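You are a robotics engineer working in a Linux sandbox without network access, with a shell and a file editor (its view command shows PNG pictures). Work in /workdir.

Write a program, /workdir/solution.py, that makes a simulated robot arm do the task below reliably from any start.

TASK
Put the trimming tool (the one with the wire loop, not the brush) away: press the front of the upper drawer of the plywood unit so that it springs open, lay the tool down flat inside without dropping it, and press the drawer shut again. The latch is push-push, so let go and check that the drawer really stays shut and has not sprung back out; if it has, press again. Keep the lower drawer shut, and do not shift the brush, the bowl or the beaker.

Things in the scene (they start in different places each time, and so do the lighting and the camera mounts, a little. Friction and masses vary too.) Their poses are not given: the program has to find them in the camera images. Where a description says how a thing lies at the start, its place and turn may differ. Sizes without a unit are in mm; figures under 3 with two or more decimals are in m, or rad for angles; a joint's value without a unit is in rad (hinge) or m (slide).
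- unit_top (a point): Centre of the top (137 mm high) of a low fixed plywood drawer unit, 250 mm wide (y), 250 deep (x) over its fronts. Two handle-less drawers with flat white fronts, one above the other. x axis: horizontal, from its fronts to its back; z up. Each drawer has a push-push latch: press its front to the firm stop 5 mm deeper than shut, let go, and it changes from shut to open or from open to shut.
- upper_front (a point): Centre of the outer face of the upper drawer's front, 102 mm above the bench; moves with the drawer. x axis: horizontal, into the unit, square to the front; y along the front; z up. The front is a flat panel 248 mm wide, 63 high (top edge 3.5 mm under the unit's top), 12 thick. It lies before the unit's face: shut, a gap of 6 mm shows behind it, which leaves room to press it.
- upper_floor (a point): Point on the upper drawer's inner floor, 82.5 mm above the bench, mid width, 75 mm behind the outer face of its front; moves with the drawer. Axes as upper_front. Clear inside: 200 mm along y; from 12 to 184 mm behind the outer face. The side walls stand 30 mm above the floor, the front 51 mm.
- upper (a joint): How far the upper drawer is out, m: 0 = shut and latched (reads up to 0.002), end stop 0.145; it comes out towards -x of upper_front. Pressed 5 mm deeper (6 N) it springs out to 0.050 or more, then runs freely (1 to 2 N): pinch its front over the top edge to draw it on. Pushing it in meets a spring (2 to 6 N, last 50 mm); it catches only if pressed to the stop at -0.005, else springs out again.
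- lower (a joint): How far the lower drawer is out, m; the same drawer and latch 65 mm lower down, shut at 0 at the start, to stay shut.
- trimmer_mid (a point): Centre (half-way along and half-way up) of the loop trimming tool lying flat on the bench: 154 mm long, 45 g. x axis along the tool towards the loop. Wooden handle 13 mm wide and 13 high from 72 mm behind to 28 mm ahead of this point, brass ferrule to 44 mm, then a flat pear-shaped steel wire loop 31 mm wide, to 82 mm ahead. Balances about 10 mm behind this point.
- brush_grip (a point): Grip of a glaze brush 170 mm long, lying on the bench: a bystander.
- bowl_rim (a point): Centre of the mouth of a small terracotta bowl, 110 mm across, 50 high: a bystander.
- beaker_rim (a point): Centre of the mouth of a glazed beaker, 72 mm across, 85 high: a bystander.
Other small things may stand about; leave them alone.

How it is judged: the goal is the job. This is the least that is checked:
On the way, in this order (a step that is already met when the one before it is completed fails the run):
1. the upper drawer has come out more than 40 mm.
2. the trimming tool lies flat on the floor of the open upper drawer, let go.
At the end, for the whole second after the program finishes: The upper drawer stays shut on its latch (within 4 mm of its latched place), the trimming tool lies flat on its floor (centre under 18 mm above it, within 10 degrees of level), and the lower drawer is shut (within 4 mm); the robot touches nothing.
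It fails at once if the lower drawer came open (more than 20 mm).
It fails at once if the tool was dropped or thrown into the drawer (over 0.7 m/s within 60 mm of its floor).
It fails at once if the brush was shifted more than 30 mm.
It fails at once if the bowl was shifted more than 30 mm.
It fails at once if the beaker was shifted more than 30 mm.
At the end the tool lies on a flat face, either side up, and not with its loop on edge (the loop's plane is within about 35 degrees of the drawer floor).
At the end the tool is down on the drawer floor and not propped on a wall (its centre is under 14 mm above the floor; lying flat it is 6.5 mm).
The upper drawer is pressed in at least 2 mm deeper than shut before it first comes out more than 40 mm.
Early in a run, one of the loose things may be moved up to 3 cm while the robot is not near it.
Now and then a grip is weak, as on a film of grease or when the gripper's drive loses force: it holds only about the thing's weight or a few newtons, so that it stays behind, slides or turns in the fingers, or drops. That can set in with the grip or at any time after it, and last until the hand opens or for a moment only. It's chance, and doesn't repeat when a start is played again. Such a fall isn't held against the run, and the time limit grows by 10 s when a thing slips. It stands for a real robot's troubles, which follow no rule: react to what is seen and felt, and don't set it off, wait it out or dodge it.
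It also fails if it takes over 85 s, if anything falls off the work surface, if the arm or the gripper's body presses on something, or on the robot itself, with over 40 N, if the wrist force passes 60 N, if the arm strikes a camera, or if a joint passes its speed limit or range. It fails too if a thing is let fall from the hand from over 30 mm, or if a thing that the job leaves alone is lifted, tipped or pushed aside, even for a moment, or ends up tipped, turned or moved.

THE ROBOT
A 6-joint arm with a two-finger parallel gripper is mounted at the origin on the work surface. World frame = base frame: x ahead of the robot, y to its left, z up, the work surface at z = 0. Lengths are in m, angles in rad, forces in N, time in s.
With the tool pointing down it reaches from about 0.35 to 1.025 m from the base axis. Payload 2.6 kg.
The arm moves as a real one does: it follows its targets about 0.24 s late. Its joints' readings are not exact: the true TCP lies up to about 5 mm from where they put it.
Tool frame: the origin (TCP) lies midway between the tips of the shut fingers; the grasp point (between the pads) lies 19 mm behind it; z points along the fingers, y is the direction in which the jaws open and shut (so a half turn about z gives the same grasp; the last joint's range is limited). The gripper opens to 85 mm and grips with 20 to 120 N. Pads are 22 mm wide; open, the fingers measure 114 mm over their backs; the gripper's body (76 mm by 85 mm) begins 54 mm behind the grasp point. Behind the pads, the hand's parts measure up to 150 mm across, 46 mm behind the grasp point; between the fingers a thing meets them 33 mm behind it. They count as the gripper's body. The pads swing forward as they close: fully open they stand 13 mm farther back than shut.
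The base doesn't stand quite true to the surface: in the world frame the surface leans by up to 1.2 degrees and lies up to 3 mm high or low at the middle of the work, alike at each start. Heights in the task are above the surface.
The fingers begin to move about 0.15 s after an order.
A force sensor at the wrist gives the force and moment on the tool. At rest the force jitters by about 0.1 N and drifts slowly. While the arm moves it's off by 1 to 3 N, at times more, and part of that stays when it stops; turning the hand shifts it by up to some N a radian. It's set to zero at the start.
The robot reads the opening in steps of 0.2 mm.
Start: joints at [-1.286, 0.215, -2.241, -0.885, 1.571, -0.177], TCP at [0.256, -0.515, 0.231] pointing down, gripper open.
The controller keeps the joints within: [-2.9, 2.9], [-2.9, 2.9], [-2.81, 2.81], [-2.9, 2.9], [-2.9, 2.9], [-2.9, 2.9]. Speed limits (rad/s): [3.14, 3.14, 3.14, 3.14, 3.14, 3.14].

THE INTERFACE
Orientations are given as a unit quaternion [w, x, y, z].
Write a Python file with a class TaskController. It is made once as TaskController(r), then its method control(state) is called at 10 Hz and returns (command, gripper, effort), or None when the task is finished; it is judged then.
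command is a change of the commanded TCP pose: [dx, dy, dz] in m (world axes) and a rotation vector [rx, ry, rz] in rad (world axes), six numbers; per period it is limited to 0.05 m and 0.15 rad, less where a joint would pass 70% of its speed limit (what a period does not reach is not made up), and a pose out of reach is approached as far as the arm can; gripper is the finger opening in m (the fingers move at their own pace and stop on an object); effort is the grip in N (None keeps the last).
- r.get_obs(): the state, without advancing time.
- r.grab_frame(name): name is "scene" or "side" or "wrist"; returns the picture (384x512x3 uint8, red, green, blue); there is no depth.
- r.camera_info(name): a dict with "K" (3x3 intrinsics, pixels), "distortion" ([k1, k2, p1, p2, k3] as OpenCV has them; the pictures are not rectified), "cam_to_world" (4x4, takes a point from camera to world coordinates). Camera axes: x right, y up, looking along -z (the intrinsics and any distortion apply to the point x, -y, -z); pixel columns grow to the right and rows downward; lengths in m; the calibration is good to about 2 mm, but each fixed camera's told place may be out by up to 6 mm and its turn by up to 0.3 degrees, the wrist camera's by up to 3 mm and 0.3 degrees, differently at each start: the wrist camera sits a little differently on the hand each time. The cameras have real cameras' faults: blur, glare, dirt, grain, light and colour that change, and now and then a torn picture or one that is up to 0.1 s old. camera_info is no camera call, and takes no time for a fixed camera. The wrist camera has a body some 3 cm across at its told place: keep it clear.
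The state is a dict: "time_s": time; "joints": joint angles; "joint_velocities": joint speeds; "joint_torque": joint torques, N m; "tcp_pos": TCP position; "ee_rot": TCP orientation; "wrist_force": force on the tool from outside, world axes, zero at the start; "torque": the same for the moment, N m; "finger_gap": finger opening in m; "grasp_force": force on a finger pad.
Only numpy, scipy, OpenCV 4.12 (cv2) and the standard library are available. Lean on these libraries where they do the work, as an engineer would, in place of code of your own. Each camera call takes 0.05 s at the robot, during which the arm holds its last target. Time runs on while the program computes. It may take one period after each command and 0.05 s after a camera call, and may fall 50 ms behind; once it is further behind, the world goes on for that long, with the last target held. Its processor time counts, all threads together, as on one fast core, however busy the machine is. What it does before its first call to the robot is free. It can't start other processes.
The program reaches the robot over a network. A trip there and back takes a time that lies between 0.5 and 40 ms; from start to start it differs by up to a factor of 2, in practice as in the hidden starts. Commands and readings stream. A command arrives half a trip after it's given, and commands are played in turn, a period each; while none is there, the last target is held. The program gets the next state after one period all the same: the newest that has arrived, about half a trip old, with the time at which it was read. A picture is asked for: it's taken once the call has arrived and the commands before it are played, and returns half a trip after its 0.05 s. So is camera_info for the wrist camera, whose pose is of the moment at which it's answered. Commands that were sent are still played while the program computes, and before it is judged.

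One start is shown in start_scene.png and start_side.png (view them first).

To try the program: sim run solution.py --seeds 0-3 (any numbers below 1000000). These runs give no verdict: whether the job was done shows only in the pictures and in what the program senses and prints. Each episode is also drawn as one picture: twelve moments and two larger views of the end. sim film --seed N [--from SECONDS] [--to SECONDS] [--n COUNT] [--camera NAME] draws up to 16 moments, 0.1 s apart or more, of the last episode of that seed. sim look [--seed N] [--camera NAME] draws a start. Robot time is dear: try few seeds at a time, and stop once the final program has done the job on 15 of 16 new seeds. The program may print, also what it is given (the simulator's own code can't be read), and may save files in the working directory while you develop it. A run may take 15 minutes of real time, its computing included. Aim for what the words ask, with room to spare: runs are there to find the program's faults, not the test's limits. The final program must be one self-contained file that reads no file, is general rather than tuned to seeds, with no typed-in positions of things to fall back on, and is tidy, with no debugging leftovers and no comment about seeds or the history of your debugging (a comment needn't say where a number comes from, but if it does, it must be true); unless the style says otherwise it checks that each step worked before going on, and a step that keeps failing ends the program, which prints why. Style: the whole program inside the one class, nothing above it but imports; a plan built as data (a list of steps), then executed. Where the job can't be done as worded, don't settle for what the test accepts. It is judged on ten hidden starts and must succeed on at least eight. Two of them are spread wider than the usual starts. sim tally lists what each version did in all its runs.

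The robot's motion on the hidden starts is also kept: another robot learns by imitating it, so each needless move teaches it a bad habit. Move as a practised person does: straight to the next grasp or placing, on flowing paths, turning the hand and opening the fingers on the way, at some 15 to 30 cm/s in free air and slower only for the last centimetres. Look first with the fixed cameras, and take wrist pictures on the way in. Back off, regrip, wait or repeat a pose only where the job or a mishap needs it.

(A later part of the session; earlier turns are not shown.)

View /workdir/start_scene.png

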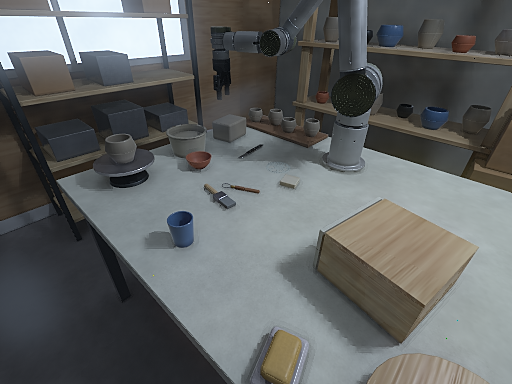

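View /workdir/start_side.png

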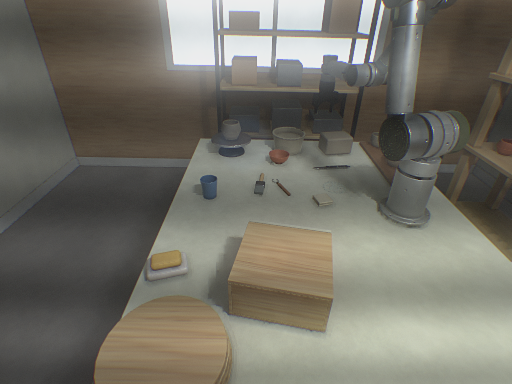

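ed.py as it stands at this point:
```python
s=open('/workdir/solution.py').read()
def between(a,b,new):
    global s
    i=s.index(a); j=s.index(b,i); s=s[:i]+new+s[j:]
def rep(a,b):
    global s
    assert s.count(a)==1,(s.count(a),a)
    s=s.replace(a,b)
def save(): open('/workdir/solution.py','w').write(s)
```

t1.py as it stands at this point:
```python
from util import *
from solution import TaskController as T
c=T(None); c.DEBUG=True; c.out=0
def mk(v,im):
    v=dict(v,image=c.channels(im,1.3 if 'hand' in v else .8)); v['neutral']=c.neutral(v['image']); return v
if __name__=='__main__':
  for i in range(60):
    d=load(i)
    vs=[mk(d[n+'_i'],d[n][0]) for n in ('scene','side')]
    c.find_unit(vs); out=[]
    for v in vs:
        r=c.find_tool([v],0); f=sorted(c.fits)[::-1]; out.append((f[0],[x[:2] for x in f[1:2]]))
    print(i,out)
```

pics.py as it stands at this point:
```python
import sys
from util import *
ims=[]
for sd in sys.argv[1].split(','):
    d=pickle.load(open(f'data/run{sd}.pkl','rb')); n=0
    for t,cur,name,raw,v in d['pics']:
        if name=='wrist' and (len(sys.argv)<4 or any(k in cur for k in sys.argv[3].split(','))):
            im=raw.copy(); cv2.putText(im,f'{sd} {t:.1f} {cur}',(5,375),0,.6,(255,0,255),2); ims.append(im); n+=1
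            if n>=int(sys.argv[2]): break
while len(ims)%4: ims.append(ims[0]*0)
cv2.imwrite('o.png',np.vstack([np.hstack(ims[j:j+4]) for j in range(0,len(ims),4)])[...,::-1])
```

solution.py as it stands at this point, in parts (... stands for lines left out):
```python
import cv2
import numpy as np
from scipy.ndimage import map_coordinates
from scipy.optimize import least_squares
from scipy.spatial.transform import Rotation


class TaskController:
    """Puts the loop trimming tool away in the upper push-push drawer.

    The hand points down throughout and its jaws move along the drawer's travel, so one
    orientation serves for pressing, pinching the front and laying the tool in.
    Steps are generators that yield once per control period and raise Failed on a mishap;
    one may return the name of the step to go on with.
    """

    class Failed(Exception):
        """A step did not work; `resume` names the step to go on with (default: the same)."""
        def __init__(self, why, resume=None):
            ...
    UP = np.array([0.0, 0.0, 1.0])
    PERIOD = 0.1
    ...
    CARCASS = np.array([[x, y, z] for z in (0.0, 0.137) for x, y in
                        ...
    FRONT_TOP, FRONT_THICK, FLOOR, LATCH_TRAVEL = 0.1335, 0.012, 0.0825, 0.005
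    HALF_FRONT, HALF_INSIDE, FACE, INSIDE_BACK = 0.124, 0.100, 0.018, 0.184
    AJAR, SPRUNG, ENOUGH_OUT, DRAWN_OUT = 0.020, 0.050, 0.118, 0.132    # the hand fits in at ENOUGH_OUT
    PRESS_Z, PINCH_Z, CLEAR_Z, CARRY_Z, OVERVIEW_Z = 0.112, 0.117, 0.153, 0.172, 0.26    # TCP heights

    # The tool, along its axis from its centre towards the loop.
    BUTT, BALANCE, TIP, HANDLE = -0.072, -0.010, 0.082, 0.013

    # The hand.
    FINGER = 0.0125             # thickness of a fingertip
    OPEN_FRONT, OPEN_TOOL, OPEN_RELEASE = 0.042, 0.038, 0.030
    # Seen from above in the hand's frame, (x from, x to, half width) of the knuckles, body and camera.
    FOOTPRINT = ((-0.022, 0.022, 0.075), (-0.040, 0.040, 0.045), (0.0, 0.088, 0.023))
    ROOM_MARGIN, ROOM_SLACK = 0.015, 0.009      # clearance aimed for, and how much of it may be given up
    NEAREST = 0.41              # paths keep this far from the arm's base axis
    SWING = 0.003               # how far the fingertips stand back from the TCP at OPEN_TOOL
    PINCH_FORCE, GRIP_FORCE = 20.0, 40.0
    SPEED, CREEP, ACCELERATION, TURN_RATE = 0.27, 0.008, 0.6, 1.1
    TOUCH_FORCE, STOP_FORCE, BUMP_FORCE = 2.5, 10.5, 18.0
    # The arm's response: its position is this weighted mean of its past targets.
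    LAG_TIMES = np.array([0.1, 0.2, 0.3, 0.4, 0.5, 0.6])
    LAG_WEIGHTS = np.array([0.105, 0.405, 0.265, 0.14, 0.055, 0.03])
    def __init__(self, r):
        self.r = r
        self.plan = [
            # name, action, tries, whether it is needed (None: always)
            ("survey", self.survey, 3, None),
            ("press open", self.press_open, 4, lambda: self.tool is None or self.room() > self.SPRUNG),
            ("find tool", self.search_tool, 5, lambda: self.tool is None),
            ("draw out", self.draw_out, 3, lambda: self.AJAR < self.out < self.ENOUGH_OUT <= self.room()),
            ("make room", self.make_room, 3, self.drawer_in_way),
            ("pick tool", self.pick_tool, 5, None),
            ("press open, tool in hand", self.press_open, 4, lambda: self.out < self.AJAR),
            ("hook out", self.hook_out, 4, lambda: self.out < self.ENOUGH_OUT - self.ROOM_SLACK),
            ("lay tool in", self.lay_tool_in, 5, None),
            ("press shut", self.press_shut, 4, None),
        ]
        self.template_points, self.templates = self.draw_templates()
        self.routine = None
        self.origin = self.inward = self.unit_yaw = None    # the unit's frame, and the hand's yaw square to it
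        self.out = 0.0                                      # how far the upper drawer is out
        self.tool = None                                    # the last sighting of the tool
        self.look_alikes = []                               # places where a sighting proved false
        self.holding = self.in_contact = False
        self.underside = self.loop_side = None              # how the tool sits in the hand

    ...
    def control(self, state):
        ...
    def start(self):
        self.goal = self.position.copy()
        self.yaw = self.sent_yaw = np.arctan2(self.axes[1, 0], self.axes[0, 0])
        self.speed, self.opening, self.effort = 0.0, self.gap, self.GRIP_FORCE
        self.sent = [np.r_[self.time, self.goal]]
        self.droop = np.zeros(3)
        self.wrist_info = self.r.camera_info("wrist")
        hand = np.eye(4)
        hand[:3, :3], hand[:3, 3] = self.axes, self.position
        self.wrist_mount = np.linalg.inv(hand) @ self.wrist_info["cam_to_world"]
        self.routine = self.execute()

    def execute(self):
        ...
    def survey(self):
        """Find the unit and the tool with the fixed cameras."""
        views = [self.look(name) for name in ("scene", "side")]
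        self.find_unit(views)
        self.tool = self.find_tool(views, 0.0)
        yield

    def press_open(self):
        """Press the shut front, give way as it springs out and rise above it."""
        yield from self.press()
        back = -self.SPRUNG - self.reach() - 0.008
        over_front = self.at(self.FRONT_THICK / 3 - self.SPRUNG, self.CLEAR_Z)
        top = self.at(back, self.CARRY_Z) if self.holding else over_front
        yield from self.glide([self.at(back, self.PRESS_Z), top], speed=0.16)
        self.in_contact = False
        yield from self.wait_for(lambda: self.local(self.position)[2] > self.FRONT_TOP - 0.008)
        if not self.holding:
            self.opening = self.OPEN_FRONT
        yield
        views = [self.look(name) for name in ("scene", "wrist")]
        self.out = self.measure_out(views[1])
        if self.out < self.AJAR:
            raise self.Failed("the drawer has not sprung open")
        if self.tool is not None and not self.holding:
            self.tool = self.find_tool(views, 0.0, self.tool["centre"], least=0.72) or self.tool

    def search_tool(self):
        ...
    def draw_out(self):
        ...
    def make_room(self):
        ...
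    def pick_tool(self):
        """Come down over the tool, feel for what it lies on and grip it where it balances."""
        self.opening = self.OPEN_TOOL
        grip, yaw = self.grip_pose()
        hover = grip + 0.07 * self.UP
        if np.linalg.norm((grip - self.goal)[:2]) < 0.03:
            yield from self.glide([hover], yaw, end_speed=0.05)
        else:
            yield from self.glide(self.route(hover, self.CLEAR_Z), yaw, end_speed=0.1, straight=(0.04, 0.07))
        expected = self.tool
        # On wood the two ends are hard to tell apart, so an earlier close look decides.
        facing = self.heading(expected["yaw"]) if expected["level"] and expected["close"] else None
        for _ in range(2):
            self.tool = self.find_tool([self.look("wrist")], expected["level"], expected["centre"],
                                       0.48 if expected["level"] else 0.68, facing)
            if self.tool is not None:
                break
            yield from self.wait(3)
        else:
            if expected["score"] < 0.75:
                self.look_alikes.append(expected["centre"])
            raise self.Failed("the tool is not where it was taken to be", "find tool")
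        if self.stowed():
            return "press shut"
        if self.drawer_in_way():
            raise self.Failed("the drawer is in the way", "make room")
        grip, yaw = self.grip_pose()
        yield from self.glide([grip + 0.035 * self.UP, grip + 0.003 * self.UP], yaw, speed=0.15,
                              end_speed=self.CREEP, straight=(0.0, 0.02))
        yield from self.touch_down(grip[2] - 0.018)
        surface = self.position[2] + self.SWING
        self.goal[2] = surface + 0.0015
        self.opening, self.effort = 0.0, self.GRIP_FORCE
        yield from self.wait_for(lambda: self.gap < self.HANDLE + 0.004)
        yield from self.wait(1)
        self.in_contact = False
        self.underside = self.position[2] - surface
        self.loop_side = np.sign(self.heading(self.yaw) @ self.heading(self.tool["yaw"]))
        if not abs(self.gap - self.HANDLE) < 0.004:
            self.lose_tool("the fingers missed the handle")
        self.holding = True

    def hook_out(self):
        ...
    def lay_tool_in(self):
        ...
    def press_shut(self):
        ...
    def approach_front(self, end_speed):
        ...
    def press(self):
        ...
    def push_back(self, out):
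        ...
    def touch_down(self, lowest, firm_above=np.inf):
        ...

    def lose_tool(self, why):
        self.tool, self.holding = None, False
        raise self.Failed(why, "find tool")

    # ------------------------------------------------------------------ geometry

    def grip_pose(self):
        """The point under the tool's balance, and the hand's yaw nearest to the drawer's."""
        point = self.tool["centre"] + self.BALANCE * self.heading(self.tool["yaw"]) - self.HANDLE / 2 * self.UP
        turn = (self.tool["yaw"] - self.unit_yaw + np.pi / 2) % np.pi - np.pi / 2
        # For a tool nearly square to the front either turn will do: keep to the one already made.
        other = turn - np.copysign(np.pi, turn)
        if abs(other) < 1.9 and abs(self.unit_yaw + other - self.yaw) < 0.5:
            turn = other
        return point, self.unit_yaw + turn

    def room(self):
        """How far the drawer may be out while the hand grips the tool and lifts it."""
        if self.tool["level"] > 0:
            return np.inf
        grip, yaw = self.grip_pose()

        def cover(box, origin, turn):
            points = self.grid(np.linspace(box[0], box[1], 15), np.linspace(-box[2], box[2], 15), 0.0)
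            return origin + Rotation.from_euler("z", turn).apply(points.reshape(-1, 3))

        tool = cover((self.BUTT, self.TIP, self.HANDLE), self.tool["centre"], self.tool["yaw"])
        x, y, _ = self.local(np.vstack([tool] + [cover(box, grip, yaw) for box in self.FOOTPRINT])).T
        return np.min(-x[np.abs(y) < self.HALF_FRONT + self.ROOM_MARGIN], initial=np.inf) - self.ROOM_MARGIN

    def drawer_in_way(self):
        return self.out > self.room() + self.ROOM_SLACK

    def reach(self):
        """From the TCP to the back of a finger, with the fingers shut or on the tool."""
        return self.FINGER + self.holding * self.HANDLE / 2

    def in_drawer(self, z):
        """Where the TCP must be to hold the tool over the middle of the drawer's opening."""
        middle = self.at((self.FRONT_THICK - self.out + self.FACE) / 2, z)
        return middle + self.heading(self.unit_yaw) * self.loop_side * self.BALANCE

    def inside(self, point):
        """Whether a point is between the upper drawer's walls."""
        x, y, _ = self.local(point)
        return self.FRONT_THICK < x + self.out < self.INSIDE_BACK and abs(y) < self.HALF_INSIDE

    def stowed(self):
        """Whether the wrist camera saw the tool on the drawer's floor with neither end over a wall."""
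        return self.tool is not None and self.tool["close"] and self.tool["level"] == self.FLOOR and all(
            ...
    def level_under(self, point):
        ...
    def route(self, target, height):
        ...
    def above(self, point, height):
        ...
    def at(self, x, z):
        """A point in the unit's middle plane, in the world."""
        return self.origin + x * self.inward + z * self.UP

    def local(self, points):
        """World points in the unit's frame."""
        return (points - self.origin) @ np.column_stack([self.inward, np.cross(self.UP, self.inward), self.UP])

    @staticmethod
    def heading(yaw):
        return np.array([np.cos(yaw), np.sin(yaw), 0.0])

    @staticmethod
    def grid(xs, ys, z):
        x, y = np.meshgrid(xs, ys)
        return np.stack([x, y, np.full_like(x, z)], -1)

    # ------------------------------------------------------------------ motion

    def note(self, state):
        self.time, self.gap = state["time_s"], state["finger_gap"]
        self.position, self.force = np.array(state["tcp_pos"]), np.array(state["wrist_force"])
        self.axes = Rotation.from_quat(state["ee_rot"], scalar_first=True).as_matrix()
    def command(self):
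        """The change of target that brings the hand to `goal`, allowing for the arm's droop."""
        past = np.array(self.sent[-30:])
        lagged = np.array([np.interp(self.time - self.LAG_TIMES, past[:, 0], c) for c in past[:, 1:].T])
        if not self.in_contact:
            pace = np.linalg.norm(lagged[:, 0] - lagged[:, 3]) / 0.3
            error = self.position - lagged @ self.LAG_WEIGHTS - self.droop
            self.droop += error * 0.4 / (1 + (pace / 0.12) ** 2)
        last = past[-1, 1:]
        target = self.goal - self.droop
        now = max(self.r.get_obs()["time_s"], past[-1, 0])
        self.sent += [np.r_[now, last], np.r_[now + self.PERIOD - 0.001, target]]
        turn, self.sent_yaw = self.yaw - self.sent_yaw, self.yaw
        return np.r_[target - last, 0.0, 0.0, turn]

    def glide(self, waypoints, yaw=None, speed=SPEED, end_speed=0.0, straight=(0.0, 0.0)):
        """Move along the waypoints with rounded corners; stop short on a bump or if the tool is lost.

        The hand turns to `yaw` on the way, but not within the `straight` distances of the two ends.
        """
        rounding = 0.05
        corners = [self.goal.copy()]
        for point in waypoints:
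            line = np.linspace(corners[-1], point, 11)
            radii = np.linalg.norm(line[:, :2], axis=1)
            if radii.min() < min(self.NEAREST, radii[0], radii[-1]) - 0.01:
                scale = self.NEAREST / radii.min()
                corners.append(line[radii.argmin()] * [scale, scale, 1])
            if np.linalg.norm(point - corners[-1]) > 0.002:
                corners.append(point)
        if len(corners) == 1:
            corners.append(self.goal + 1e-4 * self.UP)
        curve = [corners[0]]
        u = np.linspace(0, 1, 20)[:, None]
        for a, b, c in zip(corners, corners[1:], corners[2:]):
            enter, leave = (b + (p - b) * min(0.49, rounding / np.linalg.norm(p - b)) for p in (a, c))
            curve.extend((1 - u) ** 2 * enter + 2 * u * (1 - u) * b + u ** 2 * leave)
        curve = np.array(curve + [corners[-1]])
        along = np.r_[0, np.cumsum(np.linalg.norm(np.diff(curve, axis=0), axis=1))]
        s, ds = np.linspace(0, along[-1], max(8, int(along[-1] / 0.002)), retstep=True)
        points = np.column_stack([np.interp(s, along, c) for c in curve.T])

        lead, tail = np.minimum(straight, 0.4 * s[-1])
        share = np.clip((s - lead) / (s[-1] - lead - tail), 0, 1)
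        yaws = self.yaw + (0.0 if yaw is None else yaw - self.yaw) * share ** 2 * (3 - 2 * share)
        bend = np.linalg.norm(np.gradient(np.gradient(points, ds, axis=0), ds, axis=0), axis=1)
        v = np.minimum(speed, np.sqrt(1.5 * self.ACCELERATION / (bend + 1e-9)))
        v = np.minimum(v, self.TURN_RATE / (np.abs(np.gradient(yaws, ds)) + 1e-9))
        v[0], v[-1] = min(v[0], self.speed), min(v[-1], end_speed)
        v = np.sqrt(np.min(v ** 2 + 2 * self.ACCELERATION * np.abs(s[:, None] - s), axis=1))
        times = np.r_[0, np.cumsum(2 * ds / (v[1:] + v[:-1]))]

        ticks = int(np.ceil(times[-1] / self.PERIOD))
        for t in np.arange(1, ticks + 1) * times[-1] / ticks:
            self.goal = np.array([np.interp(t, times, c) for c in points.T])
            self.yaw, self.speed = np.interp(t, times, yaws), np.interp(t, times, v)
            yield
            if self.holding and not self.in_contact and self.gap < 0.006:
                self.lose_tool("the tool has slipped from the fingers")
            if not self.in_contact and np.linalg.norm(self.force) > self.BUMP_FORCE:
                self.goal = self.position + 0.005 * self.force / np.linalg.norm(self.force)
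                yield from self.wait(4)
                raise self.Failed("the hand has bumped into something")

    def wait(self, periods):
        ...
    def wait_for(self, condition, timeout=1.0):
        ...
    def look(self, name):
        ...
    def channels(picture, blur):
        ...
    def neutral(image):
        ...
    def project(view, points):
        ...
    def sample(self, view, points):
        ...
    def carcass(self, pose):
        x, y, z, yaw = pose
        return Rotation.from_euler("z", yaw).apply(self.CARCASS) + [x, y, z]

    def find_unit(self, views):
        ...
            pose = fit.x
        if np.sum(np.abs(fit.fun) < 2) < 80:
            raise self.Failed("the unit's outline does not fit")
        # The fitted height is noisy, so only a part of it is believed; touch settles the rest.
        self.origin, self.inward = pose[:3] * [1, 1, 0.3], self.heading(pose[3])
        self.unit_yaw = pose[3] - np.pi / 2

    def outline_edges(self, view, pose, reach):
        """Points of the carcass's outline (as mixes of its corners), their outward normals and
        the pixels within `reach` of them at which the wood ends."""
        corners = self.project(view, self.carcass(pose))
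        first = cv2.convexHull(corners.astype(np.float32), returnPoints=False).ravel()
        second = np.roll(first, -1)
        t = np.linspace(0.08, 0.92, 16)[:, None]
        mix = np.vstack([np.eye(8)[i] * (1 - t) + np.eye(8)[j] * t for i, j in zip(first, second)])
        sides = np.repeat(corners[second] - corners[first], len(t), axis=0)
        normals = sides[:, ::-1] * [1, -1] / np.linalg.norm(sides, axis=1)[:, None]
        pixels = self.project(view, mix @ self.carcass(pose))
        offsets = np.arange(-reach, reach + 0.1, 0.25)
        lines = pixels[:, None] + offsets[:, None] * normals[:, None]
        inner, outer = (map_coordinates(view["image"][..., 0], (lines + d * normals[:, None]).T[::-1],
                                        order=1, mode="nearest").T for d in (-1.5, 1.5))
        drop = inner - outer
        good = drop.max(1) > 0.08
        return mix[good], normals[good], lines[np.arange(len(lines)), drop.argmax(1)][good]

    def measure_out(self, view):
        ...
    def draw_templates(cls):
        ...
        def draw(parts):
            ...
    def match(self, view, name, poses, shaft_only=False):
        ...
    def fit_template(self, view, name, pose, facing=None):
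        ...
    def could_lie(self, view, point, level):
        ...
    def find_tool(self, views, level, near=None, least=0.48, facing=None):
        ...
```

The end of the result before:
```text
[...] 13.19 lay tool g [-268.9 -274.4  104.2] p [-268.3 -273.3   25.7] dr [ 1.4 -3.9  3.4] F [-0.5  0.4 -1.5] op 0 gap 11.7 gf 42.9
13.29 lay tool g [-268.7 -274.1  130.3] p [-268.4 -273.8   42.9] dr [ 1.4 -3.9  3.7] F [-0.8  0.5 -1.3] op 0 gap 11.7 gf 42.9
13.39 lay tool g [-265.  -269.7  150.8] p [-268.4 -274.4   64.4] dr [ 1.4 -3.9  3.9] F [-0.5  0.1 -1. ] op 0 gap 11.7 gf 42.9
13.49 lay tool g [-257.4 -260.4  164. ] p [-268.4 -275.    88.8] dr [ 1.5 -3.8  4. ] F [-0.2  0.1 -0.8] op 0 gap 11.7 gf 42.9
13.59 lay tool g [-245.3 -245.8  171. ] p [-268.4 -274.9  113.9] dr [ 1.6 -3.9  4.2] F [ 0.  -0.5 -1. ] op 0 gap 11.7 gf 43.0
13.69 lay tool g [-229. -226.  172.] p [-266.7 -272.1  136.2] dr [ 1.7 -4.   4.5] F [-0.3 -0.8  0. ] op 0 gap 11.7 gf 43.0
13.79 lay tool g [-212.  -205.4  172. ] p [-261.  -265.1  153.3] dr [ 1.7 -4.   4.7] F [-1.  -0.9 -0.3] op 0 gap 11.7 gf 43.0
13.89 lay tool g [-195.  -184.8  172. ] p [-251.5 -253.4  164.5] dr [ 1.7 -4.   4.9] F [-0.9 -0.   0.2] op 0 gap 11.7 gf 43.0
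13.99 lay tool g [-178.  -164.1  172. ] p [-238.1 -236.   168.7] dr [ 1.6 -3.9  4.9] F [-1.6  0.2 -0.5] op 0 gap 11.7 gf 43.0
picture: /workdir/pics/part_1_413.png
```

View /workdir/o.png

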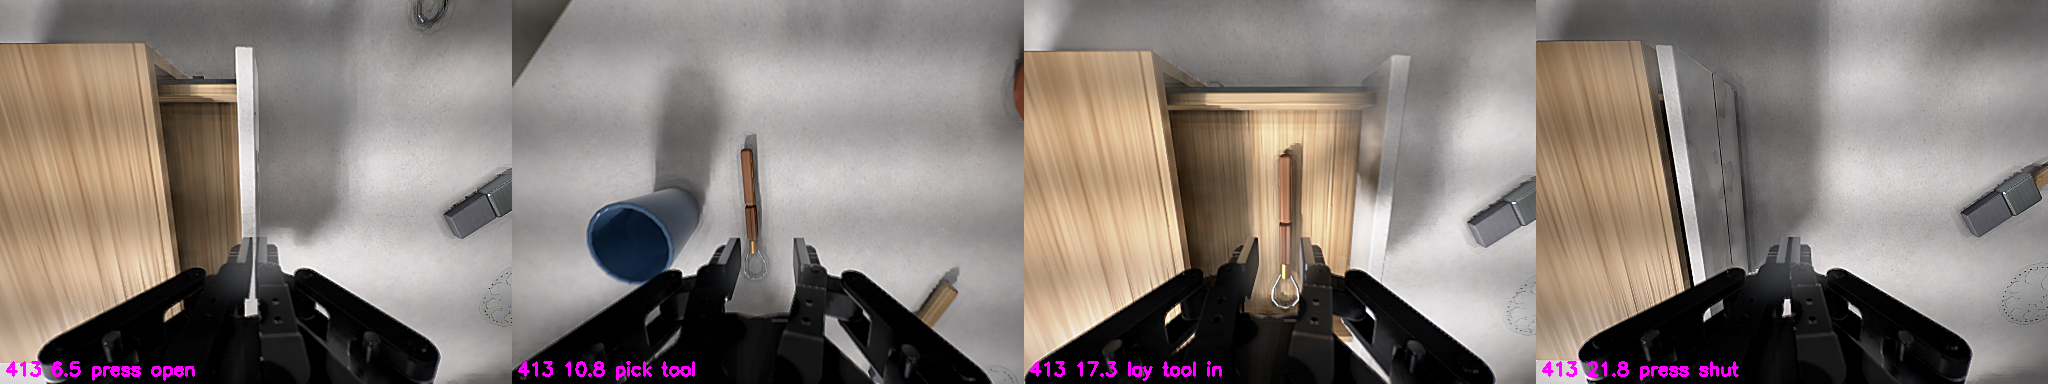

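```bash
cd /workdir; cp solution.py v18.py; python3 - <<'E'
from ed import *
rep('''    # The hand.
''','''    # The tall bystanders: radius, height, and the mix of colour channels in which each stands out.
    POTS = ((0.036, 0.085, (-1.0, 0.0, 0.0)), (0.055, 0.050, (0.0, 1.0, 0.0)))

    # The hand.
''')
rep('''    ROOM_MARGIN, ROOM_SLACK''','''    # Seen from the side at OPEN_TOOL, its half width against the height above the fingertips.
    PROFILE = np.array([(0.0, 0.031), (0.028, 0.032), (0.038, 0.053), (0.094, 0.068), (0.12, 0.068)])
    # Ways to grip, plainest first: (shift from the balance, lean of the hand about the tool's axis).
    GRIPS = sorted(((shift, lean) for shift in (0.0, -0.015, 0.015, -0.03) for lean in (0.0, -0.13, 0.13, -0.26, 0.26)),
                   key=lambda grip: abs(grip[0]) + abs(grip[1]) / 8)
    ROOM_MARGIN, ROOM_SLACK''')
rep('''        self.holding = self.in_contact = False
        self.underside = self.loop_side = None              # how the tool sits in the hand
''','''        self.pots = []                                      # centre, radius and height of each
        self.holding = self.in_contact = False
        self.underside = self.loop_side = self.held_at = None   # how the tool sits in the hand
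''')
rep('''        self.yaw = self.sent_yaw = np.arctan2(self.axes[1, 0], self.axes[0, 0])
''','''        self.yaw, self.lean = np.arctan2(self.axes[1, 0], self.axes[0, 0]), 0.0
        self.sent_turn = self.turn(self.yaw, self.lean)
''')
rep('''        turn, self.sent_yaw = self.yaw - self.sent_yaw, self.yaw
        return np.r_[target - last, 0.0, 0.0, turn]
''','''        turn = self.turn(self.yaw, self.lean)
        change, self.sent_turn = turn * self.sent_turn.inv(), turn
        return np.r_[target - last, change.as_rotvec()]
''')
rep('''    @staticmethod
    def grid(''','''    @staticmethod
    def turn(yaw, lean):
        return Rotation.from_euler("ZX", [yaw, lean])

    @staticmethod
    def grid(''')
rep("end_speed=0.0, straight=(0.0, 0.0)):","end_speed=0.0, straight=(0.0, 0.0), lean=0.0):")
rep("The hand turns to `yaw` on the way, but not","The hand turns to `yaw` and `lean` on the way, but not")
rep('''        yaws = self.yaw + (0.0 if yaw is None else yaw - self.yaw) * share ** 2 * (3 - 2 * share)
''','''        change = np.zeros(2) if yaw is None else np.array([yaw - self.yaw, lean - self.lean])
        angles = [self.yaw, self.lean] + np.outer(share ** 2 * (3 - 2 * share), change)
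''')
rep("(np.abs(np.gradient(yaws, ds)) + 1e-9)","(np.linalg.norm(np.gradient(angles, ds, axis=0), axis=1) + 1e-9)")
rep("self.yaw, self.speed = np.interp(t, times, yaws), np.interp(t, times, v)","self.yaw, self.lean, self.speed = (np.interp(t, times, c) for c in (*angles.T, v))")
rep('''        self.tool = self.find_tool(views, 0.0)
''','''        self.tool = self.find_tool(views, 0.0)
        self.find_pots(views[0])
''')
rep('''        if self.tool is not None and not self.holding:
''','''        if self.tool is not None and not self.holding:
            self.find_pots(views[0])
''')
rep('''    def outline_edges(''','''    def find_pots(self, view):
        """Place the beaker and the bowl by the middles of their coloured outlines."""
        self.pots = []
        for radius, height, mix in self.POTS:
            area = self.grid(np.arange(0.3, 0.98, 0.004), np.arange(-0.6, 0.3, 0.004), 0.55 * height)
            colour = cv2.GaussianBlur(self.sample(view, area)[0] @ np.float32(mix), (0, 0), 1.0)
            colour -= np.median(colour)
            wide = cv2.morphologyEx(colour, cv2.MORPH_OPEN, cv2.getStructuringElement(cv2.MORPH_ELLIPSE, (11, 11)))
            _, labels = cv2.connectedComponents((wide > wide.max() / 2).astype(np.uint8))
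            self.pots.append((area[labels == labels.flat[wide.argmax()]].mean(0), radius, height))

    def outline_edges(''')
rep('''        grip, yaw = self.grip_pose()
        hover = grip + 0.07 * self.UP''','''        grip, yaw, lean = self.grip_pose()
        hover = grip + 0.07 * self.UP''')
rep("self.glide([hover], yaw, end_speed=0.05)","self.glide([hover], yaw, end_speed=0.05, lean=lean)")
rep("yaw, end_speed=0.1, straight=(0.04, 0.07))","yaw, end_speed=0.1, straight=(0.04, 0.07),\n                                  lean=lean)")
between("        grip, yaw = self.grip_pose()\n        yield from self.glide([grip + 0.035","        self.opening, self.effort = 0.0, self.GRIP_FORCE\n",'''        grip, yaw, lean = self.grip_pose()
        if abs(lean - self.lean) > 0.01:
            yield from self.glide([grip + 0.06 * self.UP], yaw, end_speed=0.05, lean=lean)
        # A leaning hand meets the bench with one fingertip, which rises again as the fingers close.
        dip_open, dip_shut = (abs(np.sin(lean)) * (gap / 2 + 0.007) for gap in (self.OPEN_TOOL, self.HANDLE))
        yield from self.glide([grip + 0.035 * self.UP, grip + (dip_open + 0.003) * self.UP], yaw, speed=0.15,
                              end_speed=self.CREEP, straight=(0.0, 0.02), lean=lean)
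        yield from self.touch_down(grip[2] - 0.018)
        surface = self.position[2] + self.SWING - dip_open
        self.goal[2] = surface + dip_shut + 0.0015
''')
rep('''        if not abs(self.gap - self.HANDLE) < 0.004:''','''        self.held_at = (grip - self.tool["centre"]) @ self.heading(self.tool["yaw"])
        if not abs(self.gap - self.HANDLE) < 0.004:''')
rep("self.loop_side * self.BALANCE","self.loop_side * self.held_at")
between("    def grip_pose","    def drawer_in_way",'''    def grip_pose(self):
        """The point under the grip, and the hand's yaw and lean: the plainest that clears the pots."""
        turn = (self.tool["yaw"] - self.unit_yaw + np.pi / 2) % np.pi - np.pi / 2
        # For a tool nearly square to the front either turn will do: keep to the one already made.
        other = turn - np.copysign(np.pi, turn)
        if abs(other) < 1.9 and abs(self.unit_yaw + other - self.yaw) < 0.5:
            turn = other
        under = self.tool["centre"] - self.HANDLE / 2 * self.UP
        poses = [(under + (self.BALANCE + shift) * self.heading(self.tool["yaw"]), self.unit_yaw + turn, lean)
                 for shift, lean in self.GRIPS]
        return max(poses, key=lambda pose: min(self.pot_clearance(*pose), self.ROOM_MARGIN))

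    def pot_clearance(self, point, yaw, lean):
        """How near the knuckles and body of the hand come to a pot on the way down to a grip."""
        heights = np.arange(0.0, 0.12, 0.004)
        widths = np.interp(heights, *self.PROFILE.T)
        sides = [np.column_stack([np.full_like(heights, x), sign * widths, heights])
                 for x in (-0.018, 0.0, 0.018) for sign in (-1, 1)]
        body = self.grid([-0.04, 0.04], np.linspace(-0.045, 0.045, 7), 0.073).reshape(-1, 3)
        points = point + self.turn(yaw, lean).apply(np.vstack(sides + [body]))
        return min(np.min(np.linalg.norm(points[points[:, 2] < height + 0.005, :2] - centre[:2], axis=1),
                          initial=np.inf) - radius for centre, radius, height in self.pots)

    def room(self):
        """How far the drawer may be out while the hand grips the tool and lifts it."""
        if self.tool["level"] > 0:
            return np.inf

        def cover(box, origin, yaw):
            points = self.grid(np.linspace(box[0], box[1], 15), np.linspace(-box[2], box[2], 15), 0.0)
            return origin + self.turn(yaw, 0.0).apply(points.reshape(-1, 3))

        grip, yaw, lean = self.grip_pose()
        hand = grip + self.turn(yaw, lean).apply(0.1 * self.UP)
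        tool = cover((self.BUTT, self.TIP, self.HANDLE), self.tool["centre"], self.tool["yaw"])
        x, y, _ = self.local(np.vstack([tool] + [cover(box, hand, yaw) for box in self.FOOTPRINT])).T
        return np.min(-x[np.abs(y) < self.HALF_FRONT + self.ROOM_MARGIN], initial=np.inf) - self.ROOM_MARGIN

''')
rep("The hand points down throughout and its jaws move along the drawer's travel, so one\n    orientation serves for pressing, pinching the front and laying the tool in.","At the unit the hand points down and its jaws move along the drawer's travel, so one\n    orientation serves for pressing, pinching the front and laying the tool in.")
rep("grip it where it balances.","grip it near its balance.")
rep("Rotation.from_euler(\"z\", yaw).apply(self.CARCASS)","self.turn(yaw, 0.0).apply(self.CARCASS)")
save()
E
awk 'length>120' solution.py
cat > t10.py <<'E'
from t1 import *
import time
c.yaw=0; rng=np.random.default_rng(0); n=0;N=0;short=0; D=[]; ims=[]
for i in range(60):
    d=load(i); vs=[mk(d[k+'_i'],d[k][0]) for k in ('scene','side')]; c.out=0; c.find_unit(vs); c.tool=c.find_tool(vs,0)
    c.find_pots(vs[1]); b=c.pots; t=time.process_time(); c.find_pots(vs[0]); tp=time.process_time()-t
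    D.append([(p[0]-q[0])[:2]*1e3 for p,q in zip(c.pots,b)])
    t=time.process_time(); g=c.grip_pose(); tg=time.process_time()-t; c0=c.pot_clearance(c.tool['centre']-.01*c.heading(c.tool['yaw'])-[0,0,.0065],g[1],0)
    if c0<.04: print(i,[p[0][:2].round(3) for p in c.pots],round(c0,3),g[2],round(c.pot_clearance(*g),3))
    T=dict(c.tool)
    for k in range(12):
        a=k*np.pi/6; c.tool=dict(T,centre=T['centre']+.025*c.heading(a)); g=c.grip_pose(); N+=1; n+=g[2]!=0; short+=c.pot_clearance(*g)<.003
D=np.array(D); print('scene-side median',np.median(D,0),'mad',np.median(abs(D-np.median(D,0)),0),'n>25mm',(np.linalg.norm(D,axis=2)>25).sum(0)); print(n/N,short/N,tp,tg)
for sd in (413,200,102,12,56):
    d=pickle.load(open(f'data/run{sd}.pkl','rb')); c.wrist_mount=d['mount']
    for p in [p for p in d['pics'] if p[2]=='scene'][:2]: c.find_pots(mk(p[4],p[3])); print(sd,[q[0][:2].round(3) for q in c.pots])
    p=[p for p in d['pics'] if p[1]=='pick tool'][0]; im=p[3].copy()
    for ce,r,h in c.pots:
        a=np.linspace(0,6.28,40); uv=c.project(p[4],np.c_[ce[0]+r*np.cos(a),ce[1]+r*np.sin(a),a*0+h]); cv2.polylines(im,[uv.astype(np.int32)],True,(0,255,0))
    ims.append(im)
cv2.imwrite('o.png',np.vstack([np.hstack(ims[:3]),np.hstack(ims[3:]+[im*0])])[...,::-1])
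E
python3 t10.py
```

View /workdir/o.png

```text
12 [array([ 0.749, -0.017]), array([ 0.459, -0.412])] 0.01 0.0 0.02
13 [array([ 0.753, -0.013]), array([ 0.504, -0.417])] 0.028 0.0 0.028
42 [array([ 0.713, -0.03 ]), array([ 0.568, -0.434])] 0.025 0.0 0.025
56 [array([ 0.786, -0.126]), array([ 0.481, -0.414])] 0.022 0.0 0.022
scene-side median [[-14.2041  -1.9241]
 [ -9.0747   5.0779]] mad [[4.0021 6.9617]
 [4.8869 9.6001]] n>25mm [13  6]
0.009722222222222222 0.0 0.006124236999999866 0.002987961999998845
413 [array([ 0.746, -0.047]), array([ 0.591, -0.435])]
413 [array([ 0.742, -0.052]), array([ 0.591, -0.435])]
200 [array([ 0.77 , -0.048]), array([ 0.574, -0.436])]
200 [array([ 0.77 , -0.048]), array([ 0.574, -0.436])]
102 [array([ 0.762, -0.042]), array([ 0.523, -0.4  ])]
102 [array([ 0.762, -0.042]), array([ 0.523, -0.4  ])]
12 [array([ 0.749, -0.017]), array([ 0.459, -0.412])]
12 [array([ 0.749, -0.017]), array([ 0.459, -0.412])]
56 [array([ 0.786, -0.126]), array([ 0.481, -0.414])]
56 [array([ 0.786, -0.126]), array([ 0.481, -0.415])]
```

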